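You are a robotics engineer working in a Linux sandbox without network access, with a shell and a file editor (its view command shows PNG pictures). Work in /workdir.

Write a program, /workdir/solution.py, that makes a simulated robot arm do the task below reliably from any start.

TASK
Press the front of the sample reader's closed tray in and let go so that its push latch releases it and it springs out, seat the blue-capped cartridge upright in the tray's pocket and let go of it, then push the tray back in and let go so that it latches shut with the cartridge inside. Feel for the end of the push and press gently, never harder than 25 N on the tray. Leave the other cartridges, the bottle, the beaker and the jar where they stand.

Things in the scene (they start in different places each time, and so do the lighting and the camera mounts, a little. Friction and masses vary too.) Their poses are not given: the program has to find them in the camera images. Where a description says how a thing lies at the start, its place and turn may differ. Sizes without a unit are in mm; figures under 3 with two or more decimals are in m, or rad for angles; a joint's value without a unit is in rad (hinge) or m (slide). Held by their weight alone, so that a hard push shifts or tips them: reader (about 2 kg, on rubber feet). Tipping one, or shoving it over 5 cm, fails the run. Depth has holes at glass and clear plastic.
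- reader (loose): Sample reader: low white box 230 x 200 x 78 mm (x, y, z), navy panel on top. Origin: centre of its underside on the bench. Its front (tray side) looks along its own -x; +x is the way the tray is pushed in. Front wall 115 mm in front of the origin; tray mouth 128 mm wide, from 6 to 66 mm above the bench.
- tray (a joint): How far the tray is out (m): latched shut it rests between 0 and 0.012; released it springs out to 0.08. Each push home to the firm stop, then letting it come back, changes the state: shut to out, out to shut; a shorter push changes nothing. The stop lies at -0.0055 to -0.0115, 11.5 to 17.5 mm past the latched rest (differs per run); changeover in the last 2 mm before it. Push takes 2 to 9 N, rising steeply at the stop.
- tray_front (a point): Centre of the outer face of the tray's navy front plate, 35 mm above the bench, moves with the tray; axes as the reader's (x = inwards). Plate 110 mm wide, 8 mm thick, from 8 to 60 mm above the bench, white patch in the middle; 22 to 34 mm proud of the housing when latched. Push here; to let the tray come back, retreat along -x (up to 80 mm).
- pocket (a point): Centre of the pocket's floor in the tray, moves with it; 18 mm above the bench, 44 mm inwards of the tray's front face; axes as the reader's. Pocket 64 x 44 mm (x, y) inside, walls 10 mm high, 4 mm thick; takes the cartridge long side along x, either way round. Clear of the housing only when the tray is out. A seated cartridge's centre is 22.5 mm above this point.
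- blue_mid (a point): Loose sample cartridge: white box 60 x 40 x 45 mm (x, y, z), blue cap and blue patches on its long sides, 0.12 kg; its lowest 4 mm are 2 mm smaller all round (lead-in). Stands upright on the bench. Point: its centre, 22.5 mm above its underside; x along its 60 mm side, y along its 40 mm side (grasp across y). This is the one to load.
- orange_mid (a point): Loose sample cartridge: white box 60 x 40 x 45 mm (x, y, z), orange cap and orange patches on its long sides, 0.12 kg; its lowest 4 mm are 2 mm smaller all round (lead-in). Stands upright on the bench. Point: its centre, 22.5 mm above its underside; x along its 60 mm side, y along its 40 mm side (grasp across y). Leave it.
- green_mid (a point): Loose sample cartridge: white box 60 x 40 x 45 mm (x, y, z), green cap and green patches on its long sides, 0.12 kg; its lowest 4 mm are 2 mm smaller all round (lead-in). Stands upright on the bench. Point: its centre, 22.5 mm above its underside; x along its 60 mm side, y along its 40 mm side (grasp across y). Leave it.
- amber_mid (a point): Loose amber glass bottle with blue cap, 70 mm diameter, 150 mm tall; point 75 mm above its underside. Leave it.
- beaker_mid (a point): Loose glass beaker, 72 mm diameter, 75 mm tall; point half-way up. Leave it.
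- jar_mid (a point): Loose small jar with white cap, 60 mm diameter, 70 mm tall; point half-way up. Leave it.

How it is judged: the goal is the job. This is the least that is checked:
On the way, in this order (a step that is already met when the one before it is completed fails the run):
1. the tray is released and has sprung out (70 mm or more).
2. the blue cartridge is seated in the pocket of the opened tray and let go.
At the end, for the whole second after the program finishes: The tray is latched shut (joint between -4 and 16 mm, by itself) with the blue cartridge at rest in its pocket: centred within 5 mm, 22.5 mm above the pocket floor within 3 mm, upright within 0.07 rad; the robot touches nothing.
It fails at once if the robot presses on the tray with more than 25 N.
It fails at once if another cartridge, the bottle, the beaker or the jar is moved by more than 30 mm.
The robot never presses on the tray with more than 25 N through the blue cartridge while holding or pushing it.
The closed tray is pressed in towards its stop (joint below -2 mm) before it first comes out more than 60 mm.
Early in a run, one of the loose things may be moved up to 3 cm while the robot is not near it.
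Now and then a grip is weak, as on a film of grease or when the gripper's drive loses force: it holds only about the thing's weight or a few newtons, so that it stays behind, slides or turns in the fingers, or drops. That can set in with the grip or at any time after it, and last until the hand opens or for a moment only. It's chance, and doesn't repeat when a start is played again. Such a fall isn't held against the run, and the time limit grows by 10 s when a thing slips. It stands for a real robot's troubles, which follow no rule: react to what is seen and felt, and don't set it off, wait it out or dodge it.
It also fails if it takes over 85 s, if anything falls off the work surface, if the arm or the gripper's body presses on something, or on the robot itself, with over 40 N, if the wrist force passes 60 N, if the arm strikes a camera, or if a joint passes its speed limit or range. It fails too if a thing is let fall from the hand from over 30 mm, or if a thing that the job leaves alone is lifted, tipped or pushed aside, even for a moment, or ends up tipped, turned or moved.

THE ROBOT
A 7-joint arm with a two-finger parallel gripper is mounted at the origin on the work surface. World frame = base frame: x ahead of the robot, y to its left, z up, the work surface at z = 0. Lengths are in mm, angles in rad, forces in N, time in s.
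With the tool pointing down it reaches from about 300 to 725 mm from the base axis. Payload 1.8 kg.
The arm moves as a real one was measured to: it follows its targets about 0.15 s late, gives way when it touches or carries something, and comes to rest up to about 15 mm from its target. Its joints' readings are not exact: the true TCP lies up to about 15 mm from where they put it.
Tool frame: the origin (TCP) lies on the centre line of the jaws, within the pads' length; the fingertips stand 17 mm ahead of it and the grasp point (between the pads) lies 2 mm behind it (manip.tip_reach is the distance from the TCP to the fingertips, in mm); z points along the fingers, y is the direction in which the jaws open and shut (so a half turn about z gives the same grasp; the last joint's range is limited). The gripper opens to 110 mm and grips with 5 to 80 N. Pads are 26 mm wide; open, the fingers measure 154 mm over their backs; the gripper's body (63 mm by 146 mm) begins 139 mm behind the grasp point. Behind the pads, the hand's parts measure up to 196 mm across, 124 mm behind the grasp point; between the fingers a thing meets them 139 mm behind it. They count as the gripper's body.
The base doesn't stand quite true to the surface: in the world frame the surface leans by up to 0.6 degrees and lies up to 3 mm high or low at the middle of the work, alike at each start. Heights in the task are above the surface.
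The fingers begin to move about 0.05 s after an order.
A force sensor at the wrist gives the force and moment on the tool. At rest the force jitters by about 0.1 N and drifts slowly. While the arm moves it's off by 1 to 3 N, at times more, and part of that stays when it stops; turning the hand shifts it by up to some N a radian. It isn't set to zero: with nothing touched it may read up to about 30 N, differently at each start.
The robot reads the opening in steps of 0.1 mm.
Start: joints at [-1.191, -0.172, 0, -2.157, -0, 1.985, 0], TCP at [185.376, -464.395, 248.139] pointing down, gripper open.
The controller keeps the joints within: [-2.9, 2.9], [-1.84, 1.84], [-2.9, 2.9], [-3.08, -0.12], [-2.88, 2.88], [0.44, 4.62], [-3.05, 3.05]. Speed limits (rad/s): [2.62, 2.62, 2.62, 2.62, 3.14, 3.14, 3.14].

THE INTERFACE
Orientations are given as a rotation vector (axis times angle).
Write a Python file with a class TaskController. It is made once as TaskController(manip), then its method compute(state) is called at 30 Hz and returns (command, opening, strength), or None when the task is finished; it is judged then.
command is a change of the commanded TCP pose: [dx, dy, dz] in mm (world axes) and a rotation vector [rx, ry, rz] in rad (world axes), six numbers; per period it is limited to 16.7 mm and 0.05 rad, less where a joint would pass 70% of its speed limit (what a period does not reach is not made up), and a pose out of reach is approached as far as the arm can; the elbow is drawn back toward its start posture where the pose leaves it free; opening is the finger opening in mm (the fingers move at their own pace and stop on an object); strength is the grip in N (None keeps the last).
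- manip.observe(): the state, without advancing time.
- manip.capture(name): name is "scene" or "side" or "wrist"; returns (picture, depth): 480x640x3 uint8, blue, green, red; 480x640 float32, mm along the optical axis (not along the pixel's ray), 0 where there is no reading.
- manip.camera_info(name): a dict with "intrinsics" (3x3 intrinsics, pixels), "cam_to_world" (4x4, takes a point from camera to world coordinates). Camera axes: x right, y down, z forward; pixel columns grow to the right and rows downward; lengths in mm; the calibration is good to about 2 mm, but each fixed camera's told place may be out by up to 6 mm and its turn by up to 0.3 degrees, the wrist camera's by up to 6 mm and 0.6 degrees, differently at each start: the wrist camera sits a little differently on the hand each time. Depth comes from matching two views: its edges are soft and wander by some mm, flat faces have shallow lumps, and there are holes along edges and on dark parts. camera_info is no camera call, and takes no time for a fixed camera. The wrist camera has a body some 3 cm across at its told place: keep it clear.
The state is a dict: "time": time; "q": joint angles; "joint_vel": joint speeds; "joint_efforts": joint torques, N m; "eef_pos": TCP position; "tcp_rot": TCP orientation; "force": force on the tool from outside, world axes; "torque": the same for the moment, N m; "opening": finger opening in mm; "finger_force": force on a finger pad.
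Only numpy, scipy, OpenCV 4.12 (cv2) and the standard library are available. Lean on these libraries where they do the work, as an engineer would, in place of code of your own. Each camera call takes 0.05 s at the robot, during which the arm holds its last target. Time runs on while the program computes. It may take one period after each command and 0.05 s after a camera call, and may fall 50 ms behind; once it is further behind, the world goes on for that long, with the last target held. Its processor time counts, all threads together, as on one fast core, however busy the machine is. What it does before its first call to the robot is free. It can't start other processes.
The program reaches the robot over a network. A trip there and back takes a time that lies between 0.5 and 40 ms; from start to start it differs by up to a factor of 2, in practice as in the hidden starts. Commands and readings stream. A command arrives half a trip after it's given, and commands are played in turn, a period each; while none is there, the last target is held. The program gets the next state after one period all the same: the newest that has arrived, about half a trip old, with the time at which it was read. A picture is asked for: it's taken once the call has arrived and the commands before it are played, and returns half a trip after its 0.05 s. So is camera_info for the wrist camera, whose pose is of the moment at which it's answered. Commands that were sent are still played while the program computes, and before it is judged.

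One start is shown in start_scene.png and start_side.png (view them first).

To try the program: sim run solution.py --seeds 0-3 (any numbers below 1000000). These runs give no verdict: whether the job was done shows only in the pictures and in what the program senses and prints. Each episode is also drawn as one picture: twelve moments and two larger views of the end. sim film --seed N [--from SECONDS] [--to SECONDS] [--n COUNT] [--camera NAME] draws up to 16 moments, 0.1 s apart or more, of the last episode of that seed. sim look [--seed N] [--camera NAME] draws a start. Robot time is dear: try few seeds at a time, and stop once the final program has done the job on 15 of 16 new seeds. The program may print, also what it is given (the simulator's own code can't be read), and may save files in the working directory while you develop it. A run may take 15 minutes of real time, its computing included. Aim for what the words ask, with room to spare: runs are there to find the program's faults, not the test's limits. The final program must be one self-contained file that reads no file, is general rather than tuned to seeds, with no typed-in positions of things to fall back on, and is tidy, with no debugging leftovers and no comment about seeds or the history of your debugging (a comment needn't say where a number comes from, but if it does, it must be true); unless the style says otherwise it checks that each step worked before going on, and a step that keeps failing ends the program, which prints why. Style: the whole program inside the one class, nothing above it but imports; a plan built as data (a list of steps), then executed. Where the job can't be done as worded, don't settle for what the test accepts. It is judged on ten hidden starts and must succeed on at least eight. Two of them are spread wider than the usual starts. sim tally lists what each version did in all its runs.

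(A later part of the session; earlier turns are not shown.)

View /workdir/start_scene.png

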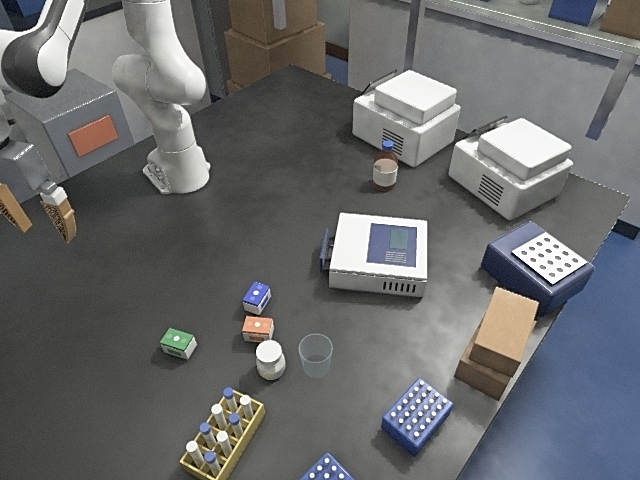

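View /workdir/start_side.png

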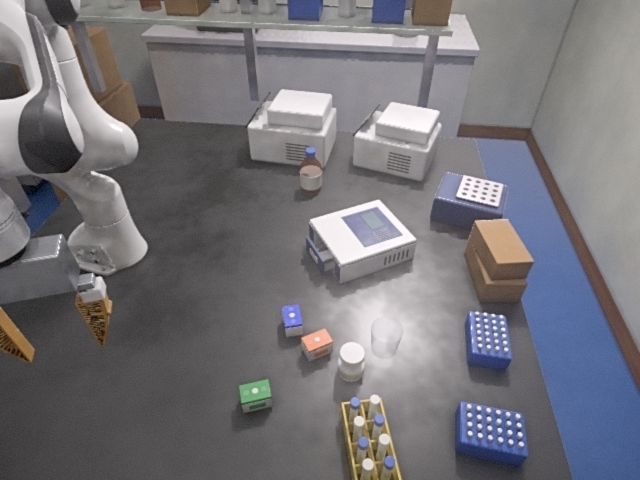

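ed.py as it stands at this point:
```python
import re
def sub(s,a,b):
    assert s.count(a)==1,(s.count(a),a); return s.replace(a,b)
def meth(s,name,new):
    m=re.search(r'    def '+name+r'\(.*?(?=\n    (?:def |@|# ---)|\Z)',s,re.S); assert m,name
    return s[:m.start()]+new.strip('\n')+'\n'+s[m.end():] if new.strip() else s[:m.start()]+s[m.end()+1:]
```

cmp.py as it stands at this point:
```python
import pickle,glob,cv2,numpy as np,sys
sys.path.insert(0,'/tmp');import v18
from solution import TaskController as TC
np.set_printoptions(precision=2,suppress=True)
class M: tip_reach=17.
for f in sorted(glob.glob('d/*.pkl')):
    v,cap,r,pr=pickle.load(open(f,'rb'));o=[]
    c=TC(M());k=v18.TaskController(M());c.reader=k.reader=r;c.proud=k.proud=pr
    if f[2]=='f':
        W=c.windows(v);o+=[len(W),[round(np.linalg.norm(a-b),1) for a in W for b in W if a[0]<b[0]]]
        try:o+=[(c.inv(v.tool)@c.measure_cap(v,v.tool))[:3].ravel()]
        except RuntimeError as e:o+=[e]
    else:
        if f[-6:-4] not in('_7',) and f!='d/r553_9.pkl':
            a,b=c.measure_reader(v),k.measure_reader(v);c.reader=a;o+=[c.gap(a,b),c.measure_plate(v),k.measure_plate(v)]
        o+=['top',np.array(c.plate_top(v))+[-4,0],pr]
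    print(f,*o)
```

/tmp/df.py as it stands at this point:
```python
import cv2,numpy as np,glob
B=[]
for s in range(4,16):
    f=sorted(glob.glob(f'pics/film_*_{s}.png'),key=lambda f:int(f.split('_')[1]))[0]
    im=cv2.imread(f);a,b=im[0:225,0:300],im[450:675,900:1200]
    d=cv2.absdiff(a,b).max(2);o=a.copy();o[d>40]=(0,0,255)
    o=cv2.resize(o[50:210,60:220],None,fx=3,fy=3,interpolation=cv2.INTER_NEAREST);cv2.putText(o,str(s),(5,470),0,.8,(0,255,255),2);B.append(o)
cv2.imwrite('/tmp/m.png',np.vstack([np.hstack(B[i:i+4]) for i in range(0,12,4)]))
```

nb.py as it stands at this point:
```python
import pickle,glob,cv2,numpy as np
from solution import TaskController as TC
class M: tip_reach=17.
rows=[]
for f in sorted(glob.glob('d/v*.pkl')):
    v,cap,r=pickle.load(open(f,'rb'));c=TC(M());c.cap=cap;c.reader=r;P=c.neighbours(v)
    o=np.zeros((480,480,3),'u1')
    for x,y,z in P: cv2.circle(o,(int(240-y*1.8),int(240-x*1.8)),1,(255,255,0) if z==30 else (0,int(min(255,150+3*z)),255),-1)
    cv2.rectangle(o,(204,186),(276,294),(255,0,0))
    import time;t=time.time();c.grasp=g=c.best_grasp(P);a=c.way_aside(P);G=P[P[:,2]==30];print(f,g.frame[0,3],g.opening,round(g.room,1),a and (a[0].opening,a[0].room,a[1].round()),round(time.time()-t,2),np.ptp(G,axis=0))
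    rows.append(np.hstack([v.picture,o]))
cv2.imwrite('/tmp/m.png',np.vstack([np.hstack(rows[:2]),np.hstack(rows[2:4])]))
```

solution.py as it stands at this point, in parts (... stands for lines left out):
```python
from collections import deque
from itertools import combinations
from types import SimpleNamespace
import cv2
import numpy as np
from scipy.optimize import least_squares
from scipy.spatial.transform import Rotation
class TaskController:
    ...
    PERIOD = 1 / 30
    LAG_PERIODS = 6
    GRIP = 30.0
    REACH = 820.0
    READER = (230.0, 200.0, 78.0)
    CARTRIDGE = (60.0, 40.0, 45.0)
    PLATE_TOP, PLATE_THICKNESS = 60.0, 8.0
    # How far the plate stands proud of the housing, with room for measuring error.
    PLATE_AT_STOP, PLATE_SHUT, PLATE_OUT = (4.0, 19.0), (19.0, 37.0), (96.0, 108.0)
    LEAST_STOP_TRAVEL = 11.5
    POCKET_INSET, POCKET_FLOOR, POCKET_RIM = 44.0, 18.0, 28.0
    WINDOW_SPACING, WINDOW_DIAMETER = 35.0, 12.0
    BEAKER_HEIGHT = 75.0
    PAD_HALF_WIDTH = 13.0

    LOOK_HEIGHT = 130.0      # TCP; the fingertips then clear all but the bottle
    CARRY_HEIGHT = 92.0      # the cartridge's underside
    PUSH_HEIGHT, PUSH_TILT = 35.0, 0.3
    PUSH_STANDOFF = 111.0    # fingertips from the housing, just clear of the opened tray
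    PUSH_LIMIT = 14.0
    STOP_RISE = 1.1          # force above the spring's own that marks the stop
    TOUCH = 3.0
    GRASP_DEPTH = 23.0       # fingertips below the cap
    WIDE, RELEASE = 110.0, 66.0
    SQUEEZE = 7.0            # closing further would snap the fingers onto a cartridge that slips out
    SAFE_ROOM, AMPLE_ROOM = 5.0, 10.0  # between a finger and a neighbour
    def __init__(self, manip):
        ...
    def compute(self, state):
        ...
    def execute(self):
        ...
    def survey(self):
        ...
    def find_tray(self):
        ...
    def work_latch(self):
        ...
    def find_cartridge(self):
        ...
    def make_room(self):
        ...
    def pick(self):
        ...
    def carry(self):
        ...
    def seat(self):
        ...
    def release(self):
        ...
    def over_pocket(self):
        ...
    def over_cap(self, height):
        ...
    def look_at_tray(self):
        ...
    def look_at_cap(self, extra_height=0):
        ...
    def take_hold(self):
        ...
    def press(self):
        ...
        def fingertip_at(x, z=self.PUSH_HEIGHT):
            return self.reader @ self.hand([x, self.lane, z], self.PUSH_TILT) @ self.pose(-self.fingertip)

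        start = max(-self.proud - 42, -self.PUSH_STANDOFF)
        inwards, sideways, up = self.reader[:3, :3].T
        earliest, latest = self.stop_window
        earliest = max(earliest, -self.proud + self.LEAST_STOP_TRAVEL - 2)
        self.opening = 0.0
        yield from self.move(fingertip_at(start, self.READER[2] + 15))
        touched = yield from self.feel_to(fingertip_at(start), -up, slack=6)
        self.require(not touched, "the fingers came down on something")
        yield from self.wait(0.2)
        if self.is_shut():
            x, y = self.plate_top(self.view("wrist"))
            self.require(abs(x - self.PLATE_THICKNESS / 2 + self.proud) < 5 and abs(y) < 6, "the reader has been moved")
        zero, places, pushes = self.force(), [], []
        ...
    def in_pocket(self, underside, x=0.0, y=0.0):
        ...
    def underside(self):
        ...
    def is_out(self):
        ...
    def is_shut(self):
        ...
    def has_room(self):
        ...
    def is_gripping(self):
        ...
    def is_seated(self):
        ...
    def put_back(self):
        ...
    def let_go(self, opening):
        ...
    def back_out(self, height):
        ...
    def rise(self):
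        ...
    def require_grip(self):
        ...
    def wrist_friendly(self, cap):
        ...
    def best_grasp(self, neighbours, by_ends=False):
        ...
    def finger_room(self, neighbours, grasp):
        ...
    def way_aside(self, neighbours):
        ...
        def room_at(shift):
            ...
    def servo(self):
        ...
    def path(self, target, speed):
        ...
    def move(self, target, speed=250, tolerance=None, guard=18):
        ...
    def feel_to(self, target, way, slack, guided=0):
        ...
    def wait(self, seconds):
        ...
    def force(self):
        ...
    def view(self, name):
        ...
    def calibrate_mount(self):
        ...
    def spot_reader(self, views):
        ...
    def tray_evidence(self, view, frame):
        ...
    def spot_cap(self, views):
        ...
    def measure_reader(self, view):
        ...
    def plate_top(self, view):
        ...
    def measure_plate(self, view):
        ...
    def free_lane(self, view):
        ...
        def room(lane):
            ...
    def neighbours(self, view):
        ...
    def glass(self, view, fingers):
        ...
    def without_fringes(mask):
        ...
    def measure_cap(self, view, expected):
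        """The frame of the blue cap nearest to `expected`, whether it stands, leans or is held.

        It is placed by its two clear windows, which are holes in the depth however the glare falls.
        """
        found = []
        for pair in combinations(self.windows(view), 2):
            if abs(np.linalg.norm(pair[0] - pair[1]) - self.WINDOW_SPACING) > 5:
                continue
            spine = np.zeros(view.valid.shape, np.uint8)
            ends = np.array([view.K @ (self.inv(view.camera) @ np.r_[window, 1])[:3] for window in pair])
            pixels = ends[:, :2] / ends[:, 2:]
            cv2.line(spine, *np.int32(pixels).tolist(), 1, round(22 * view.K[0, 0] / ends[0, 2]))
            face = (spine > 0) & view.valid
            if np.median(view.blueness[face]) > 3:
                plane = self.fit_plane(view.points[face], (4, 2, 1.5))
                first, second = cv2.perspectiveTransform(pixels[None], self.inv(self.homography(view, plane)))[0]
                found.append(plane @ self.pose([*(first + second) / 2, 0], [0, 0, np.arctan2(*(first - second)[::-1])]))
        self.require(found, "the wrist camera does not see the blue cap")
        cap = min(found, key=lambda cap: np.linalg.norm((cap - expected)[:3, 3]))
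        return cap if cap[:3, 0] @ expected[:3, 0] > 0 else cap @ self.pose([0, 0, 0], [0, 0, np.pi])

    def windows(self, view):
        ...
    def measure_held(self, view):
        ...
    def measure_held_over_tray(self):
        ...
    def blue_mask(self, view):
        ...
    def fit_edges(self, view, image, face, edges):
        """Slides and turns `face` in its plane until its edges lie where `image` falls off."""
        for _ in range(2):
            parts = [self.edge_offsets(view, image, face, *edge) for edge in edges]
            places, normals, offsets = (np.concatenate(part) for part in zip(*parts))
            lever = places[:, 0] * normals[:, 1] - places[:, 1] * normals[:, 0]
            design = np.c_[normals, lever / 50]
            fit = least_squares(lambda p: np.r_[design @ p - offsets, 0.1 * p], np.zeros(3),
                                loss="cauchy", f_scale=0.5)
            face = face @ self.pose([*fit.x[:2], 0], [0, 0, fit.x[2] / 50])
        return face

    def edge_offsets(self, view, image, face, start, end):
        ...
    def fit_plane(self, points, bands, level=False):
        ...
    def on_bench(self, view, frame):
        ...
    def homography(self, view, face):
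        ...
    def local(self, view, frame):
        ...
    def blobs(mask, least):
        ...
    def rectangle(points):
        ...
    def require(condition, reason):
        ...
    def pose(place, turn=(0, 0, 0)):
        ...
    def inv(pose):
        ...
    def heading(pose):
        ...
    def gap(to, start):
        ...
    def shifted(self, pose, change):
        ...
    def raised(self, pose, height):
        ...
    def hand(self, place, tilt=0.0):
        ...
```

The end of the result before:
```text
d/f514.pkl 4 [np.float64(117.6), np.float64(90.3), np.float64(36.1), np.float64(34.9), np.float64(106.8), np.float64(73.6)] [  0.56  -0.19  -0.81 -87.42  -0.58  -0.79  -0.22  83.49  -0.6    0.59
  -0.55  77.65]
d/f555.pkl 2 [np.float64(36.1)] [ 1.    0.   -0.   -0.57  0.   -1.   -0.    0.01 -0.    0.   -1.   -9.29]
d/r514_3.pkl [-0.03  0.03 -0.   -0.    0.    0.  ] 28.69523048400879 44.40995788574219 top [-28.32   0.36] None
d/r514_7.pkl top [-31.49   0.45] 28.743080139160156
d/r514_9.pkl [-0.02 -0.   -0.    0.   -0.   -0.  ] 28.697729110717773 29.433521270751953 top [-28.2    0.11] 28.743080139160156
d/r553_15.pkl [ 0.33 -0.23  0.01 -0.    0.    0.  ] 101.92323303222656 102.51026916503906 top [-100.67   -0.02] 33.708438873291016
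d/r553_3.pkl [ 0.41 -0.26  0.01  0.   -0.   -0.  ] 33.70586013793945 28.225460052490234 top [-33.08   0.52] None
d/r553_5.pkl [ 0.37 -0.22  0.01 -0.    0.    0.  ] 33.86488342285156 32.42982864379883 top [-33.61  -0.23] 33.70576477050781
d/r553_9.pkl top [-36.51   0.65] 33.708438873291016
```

```bash
cd /workdir; python3 - <<'E'
from ed import *
s=open('solution.py').read()
s=sub(s,"35.0, 12.0","36.0, 12.0")
s=sub(s,'''            face = (spine > 0) & view.valid
            if np.median(view.blueness[face]) > 3:''','''            face = (spine > 0) & view.valid
            face[face] = np.linalg.norm(view.points[face] - np.mean(pair, axis=0), axis=1) < self.WINDOW_SPACING
            if face.sum() > 300 and np.median(view.blueness[face]) > 3:''')
s=sub(s,'''            self.require(abs(x - self.PLATE_THICKNESS / 2 + self.proud) < 5 and abs(y) < 6, "the reader has been moved")
''','''            shift = x - self.PLATE_THICKNESS / 2 + self.proud + 2.5  # seen from in front, it seems that much nearer
            self.require(abs(shift) < 5 and abs(y) < 7, "the reader has been moved")
''')
s=sub(s,'''                found.append(plane @ self.pose([*(first + second) / 2, 0], [0, 0, np.arctan2(*(first - second)[::-1])]))
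''','''                yaw = np.arctan2(first[1] - second[1], first[0] - second[0])
                found.append(plane @ self.pose([*(first + second) / 2, 0], [0, 0, yaw]))
''')
s=sub(s,'''            fit = least_squares(lambda p: np.r_[design @ p - offsets, 0.1 * p], np.zeros(3),
                                loss="cauchy", f_scale=0.5)
''','''            fit = least_squares(lambda p: np.r_[design @ p - offsets, 0.1 * p], np.zeros(3), loss="cauchy", f_scale=0.5)
''')
open('solution.py','w').write(s)
E
awk 'length>120' solution.py; python3 cmp.py | head -3; cat > rec.py <<'E'

import sys
Base=TaskController
class TaskController(Base):
    t0=None;mode=None
    def measure_cap(s,v,e):
        c=super().measure_cap(v,e);L=s.inv(c)
        a,b=30,20;E=[((-a,4-b),(-a,b-4)),((a,b-4),(a,4-b)),((4-a,b),(a-4,b)),((a-4,-b),(4-a,-b))]
        o=[s.edge_offsets(v,v.blueness,c,*k)[2] for k in E]
        print(round(s.state['time'],1),'edges',[round(float(np.median(k)),1) if len(k) else None for k in o],'h %.1f tilt %.3f'%((s.inv(v.bench)@c)[2,3],np.arccos((s.inv(v.bench)@c)[2,2])));return c
    def plate_top(s,v):
        r=super().plate_top(v)
        if s.opening==0: print('front view',round(r[0]-4+s.proud,1),round(r[1],1),'lane',s.lane)
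        return r
    def release(s):
        yield from super().release();print('seated',((s.inv(s.reader)@s.cap)[:3,3]-[44-s.proud,0,63]).round(1))
E
cat solution.py rec.py > dev.py; sim run dev.py --seeds 3006,3014,2000,2015 | grep -vE "printed|drawn" | cut -c1-150;sim tally | tail -2
```

```text
d/f514.pkl 4 [np.float64(117.6), np.float64(90.3), np.float64(36.1), np.float64(34.9), np.float64(106.8), np.float64(73.6)] [  0.45  -0.89  -0.02 -90.54  -0.89  -0.45  -0.01  84.07  -0.     0.02
  -1.    84.03]
d/f555.pkl 2 [np.float64(36.1)] [ 1.    0.   -0.   -0.57  0.   -1.   -0.    0.01 -0.    0.   -1.   -9.29]
seed 3006: ran (51.06 s, 0.1 s of it while the program computed)
  peaks (forces smoothed over 0.04 s; joint_speed as a share of its limit): {'wrist_N': 9.29, 'joint_speed': 0.51}
    front view -2.7 0.4 lane -36
    17.9 edges [0.8, -0.1, 0.1, 0.4] h 45.0 tilt 0.011
    20.4 edges [-0.4, 0.9, 0.1, -0.2] h 45.0 tilt 0.005
    22.9 edges [-0.6, 1.4, 0.0, -0.5] h 44.9 tilt 0.004
    25.4 edges [-0.6, 1.5, 0.0, -0.8] h 63.4 tilt 0.007
    29.3 edges [-0.6, 0.7, -0.3, -0.4] h 137.1 tilt 0.004
    32.4 edges [-0.6, 0.6, -0.2, -0.3] h 84.5 tilt 0.001
    33.8 edges [-0.6, 0.5, -0.2, -0.2] h 63.2 tilt 0.004
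    37.7 edges [-0.5, 0.5, -0.1, -0.2] h 63.2 tilt 0.009
    seated [ 0.1 -1.   0.2]
    Done: the tray is latched with the blue cartridge inside.
seed 3014: ran (51.82 s)
  peaks (forces smoothed over 0.04 s; joint_speed as a share of its limit): {'wrist_N': 9.35, 'joint_speed': 0.61}
    front view -2.7 1.2 lane 0
    18.4 edges [0.2, 0.6, 0.3, -0.1] h 45.0 tilt 0.012
    20.9 edges [0.4, 1.0, 0.4, 0.2] h 45.0 tilt 0.010
    23.5 edges [0.5, 1.4, 0.5, 0.4] h 44.9 tilt 0.007
    26.1 edges [0.3, 1.4, 0.5, 0.2] h 63.1 tilt 0.011
    29.9 edges [-0.6, 0.1, 0.0, -0.3] h 137.4 tilt 0.004
    33.0 edges [-0.5, 1.4, 0.0, 0.2] h 84.4 tilt 0.003
    34.6 edges [-0.4, 0.5, 0.0, 0.2] h 63.3 tilt 0.005
    38.5 edges [-0.2, 0.2, 0.2, -0.3] h 63.3 tilt 0.008
    seated [ 0.6 -0.   0.3]
    Done: the tray is latched with the blue cartridge inside.
seed 2000: ran (56.49 s, 0.05 s of it while the program computed)
  peaks (forces smoothed over 0.04 s; joint_speed as a share of its limit): {'wrist_N': 10.63, 'joint_speed': 0.55}
    10.5 s: 'open tray' failed: the wrist camera does not see the tray's plate
    front view -2.3 2.1 lane 0
    23.6 edges [0.6, 0.0, -0.1, 0.6] h 44.9 tilt 0.011
    26.4 edges [-0.1, 0.9, 0.1, 0.1] h 44.9 tilt 0.002
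    29.0 edges [-0.2, 1.1, -0.1, -0.9] h 44.9 tilt 0.001
    31.6 edges [-0.1, 1.4, -0.1, -0.9] h 59.8 tilt 0.009
    34.8 edges [-0.6, 0.5, -0.2, -0.6] h 137.4 tilt 0.006
    38.0 edges [-0.5, 0.7, 0.0, -0.5] h 84.3 tilt 0.002
    39.3 edges [-0.8, 0.4, -0.1, -0.5] h 63.1 tilt 0.002
    43.2 edges [-0.4, 0.1, 0.1, -0.5] h 63.1 tilt 0.003
    seated [ 0.8 -0.7  0.1]
    Done: the tray is latched with the blue cartridge inside.
seed 2015: ran (97.91 s, 0.05 s of it while the program computed)
  peaks (forces smoothed over 0.04 s; joint_speed as a share of its limit): {'wrist_N': 9.86, 'joint_speed': 0.61}
    front view -1.2 0.9 lane 0
    16.7 edges [-0.4, 0.5, 0.4, -0.5] h 44.9 tilt 0.005
    18.2 edges [-0.1, 0.6, 0.4, 0.0] h 44.9 tilt 0.006
    22.5 edges [-0.4, 0.1, -0.1, 1.2] h 44.9 tilt 0.002
    33.0 edges [-0.4, 0.2, 0.2, -0.4] h 44.9 tilt 0.003
    35.6 edges [-0.4, 0.9, 0.1, -0.6] h 44.8 tilt 0.004
    38.3 edges [-0.6, 1.1, -0.2, -0.8] h 44.9 tilt 0.003
    40.9 edges [-0.6, 1.2, -0.2, -0.9] h 44.9 tilt 0.004
    40.9 s: 'pick' failed: the cartridge slipped in the fingers
    48.0 edges [-0.2, 0.2, 0.2, -0.5] h 44.9 tilt 0.006
    51.1 edges [-0.6, 1.1, 0.1, -0.5] h 44.9 tilt 0.010
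    55.1 edges [-0.8, 1.8, -0.2, -0.5] h 45.0 tilt 0.009
    57.7 edges [-0.7, 1.6, -0.1, -0.5] h 44.9 tilt 0.010
    57.7 s: 'pick' failed: the cartridge slipped in the fingers
    65.0 edges [-0.4, 0.4, 0.2, -0.4] h 44.9 tilt 0.005
    68.2 edges [-0.6, 1.0, 0.1, -0.6] h 44.9 tilt 0.003
    70.8 edges [-0.8, 1.8, -0.6, -0.8] h 44.9 tilt 0.005
    73.4 edges [-0.8, 1.8, -0.1, -0.8] h 63.3 tilt 0.004
    76.3 edges [-0.8, 1.9, 0.0, -0.6] h 137.2 tilt 0.007
    78.9 edges [-0.6, 1.9, 0.2, -0.7] h 85.0 tilt 0.001
    80.2 edges [-0.6, 1.9, 0.2, -0.7] h 63.2 tilt 0.003
    84.4 edges [-0.4, 0.4, 0.2, -0.4] h 63.0 tilt 0.007
    seated [-0.2 -1.2  0. ]
    Done: the tray is latched with the blue cartridge inside.
4 run
version 20, dev.py: 4 runs, on seeds 2000,2015,3006,3014; peak wrist force 11 N, highest fall 0 mm, largest shift of a thing to be left alone 0 mm
The program as it stands hasn't run.
```

```bash
cd /workdir; rm -rf d __pycache__ cmp.py dev.py rec.py nb.py ed.py; sim run solution.py --seeds 4000-4015 | grep -vE "printed:|drawn" | sed 's/peaks (.*): //' | cut -c1-140; sim tally | tail -1; python3 -c "
import cv2,numpy as np,glob
A=[cv2.resize(cv2.imread(glob.glob(f'pics/film_*_{s}.png')[0])[675:,:600],(400,300)) for s in range(4000,4016)]
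cv2.imwrite('/tmp/m.png',np.vstack([np.hstack(A[i:i+4]) for i in range(0,16,4)]))"; ls
```

View /tmp/m.png

```text
seed 4000: ran (49.44 s)
  {'wrist_N': 9.44, 'joint_speed': 0.63}
    Done: the tray is latched with the blue cartridge inside.
seed 4001: ran (53.54 s)
  {'wrist_N': 9.98, 'joint_speed': 0.48}
    Done: the tray is latched with the blue cartridge inside.
seed 4002: ran (55.0 s)
  {'wrist_N': 9.91, 'joint_speed': 0.62}
    10.2 s: 'open tray' failed: the reader has been moved
    Done: the tray is latched with the blue cartridge inside.
seed 4003: ran (51.2 s, 0.05 s of it while the program computed)
  {'wrist_N': 10.41, 'joint_speed': 0.62}
    Done: the tray is latched with the blue cartridge inside.
seed 4004: ran (54.65 s)
  {'wrist_N': 9.87, 'joint_speed': 0.53}
    Done: the tray is latched with the blue cartridge inside.
seed 4005: ran (48.84 s, 0.11 s of it while the program computed)
  {'wrist_N': 9.26, 'joint_speed': 0.61}
    Done: the tray is latched with the blue cartridge inside.
seed 4006: ran (51.78 s)
  {'wrist_N': 10.11, 'joint_speed': 0.51}
    Done: the tray is latched with the blue cartridge inside.
seed 4007: ran (50.56 s)
  {'wrist_N': 10.52, 'joint_speed': 0.54}
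    Done: the tray is latched with the blue cartridge inside.
seed 4008: ran (48.54 s)
  {'wrist_N': 10.5, 'joint_speed': 0.58}
    Done: the tray is latched with the blue cartridge inside.
seed 4009: ran (67.4 s, 0.06 s of it while the program computed)
  {'wrist_N': 9.55, 'joint_speed': 0.54}
    Done: the tray is latched with the blue cartridge inside.
seed 4010: ran (51.4 s, 0.05 s of it while the program computed)
  {'wrist_N': 8.99, 'joint_speed': 0.51}
    Done: the tray is latched with the blue cartridge inside.
seed 4011: ran (51.16 s)
  {'wrist_N': 10.15, 'joint_speed': 0.65}
    Done: the tray is latched with the blue cartridge inside.
seed 4012: ran (57.85 s)
  {'wrist_N': 10.07, 'joint_speed': 0.5}
    10.5 s: 'open tray' failed: the reader has been moved
    Done: the tray is latched with the blue cartridge inside.
seed 4013: ran (66.45 s)
  {'wrist_N': 10.45, 'joint_speed': 0.56}
    25.9 s: 'pick' failed: the cartridge slipped in the fingers
    Done: the tray is latched with the blue cartridge inside.
seed 4014: ran (50.99 s)
  {'wrist_N': 9.72, 'joint_speed': 0.6}
    Done: the tray is latched with the blue cartridge inside.
seed 4015: ran (51.49 s)
  {'wrist_N': 9.63, 'joint_speed': 0.59}
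    Done: the tray is latched with the blue cartridge inside.
16 run
version 21, solution.py as it stands: 16 runs, on seeds 4000-4015; peak wrist force 10 N, highest fall 0 mm, largest shift of a thing to be left alone 0 mm
pics
solution.py
start_scene.png
start_side.png
```

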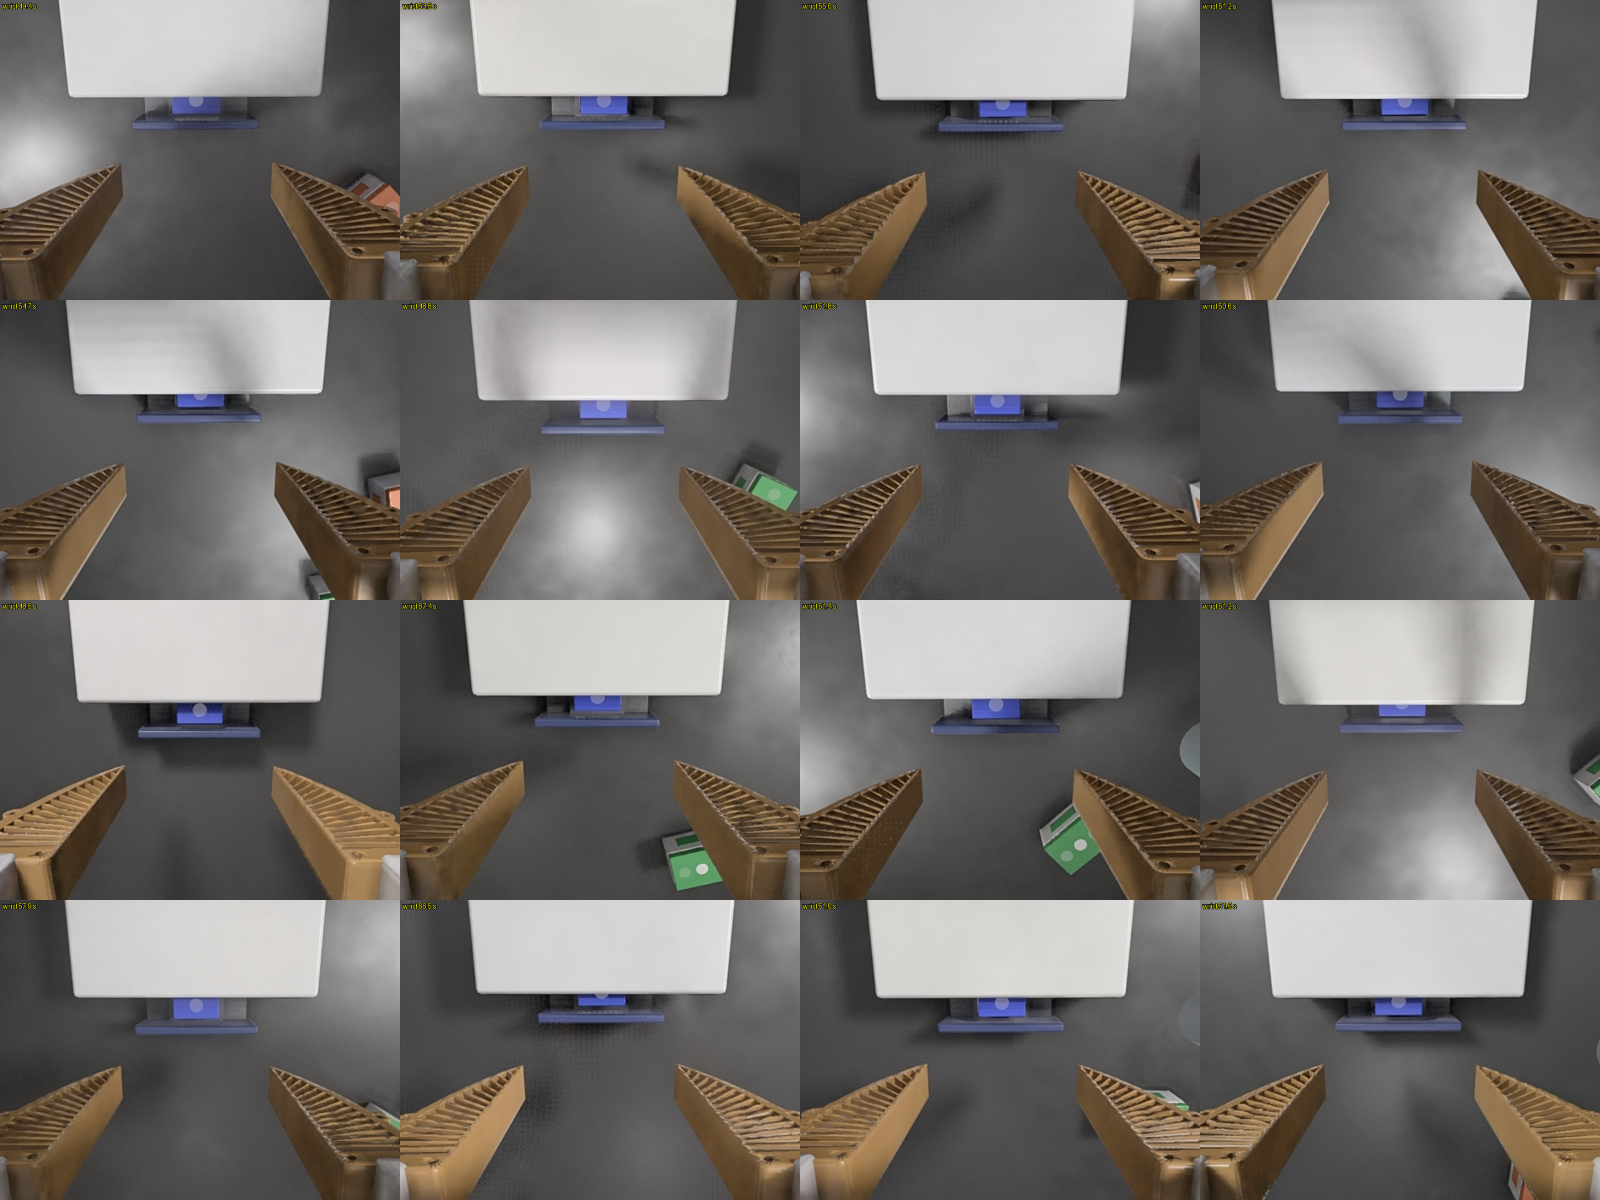

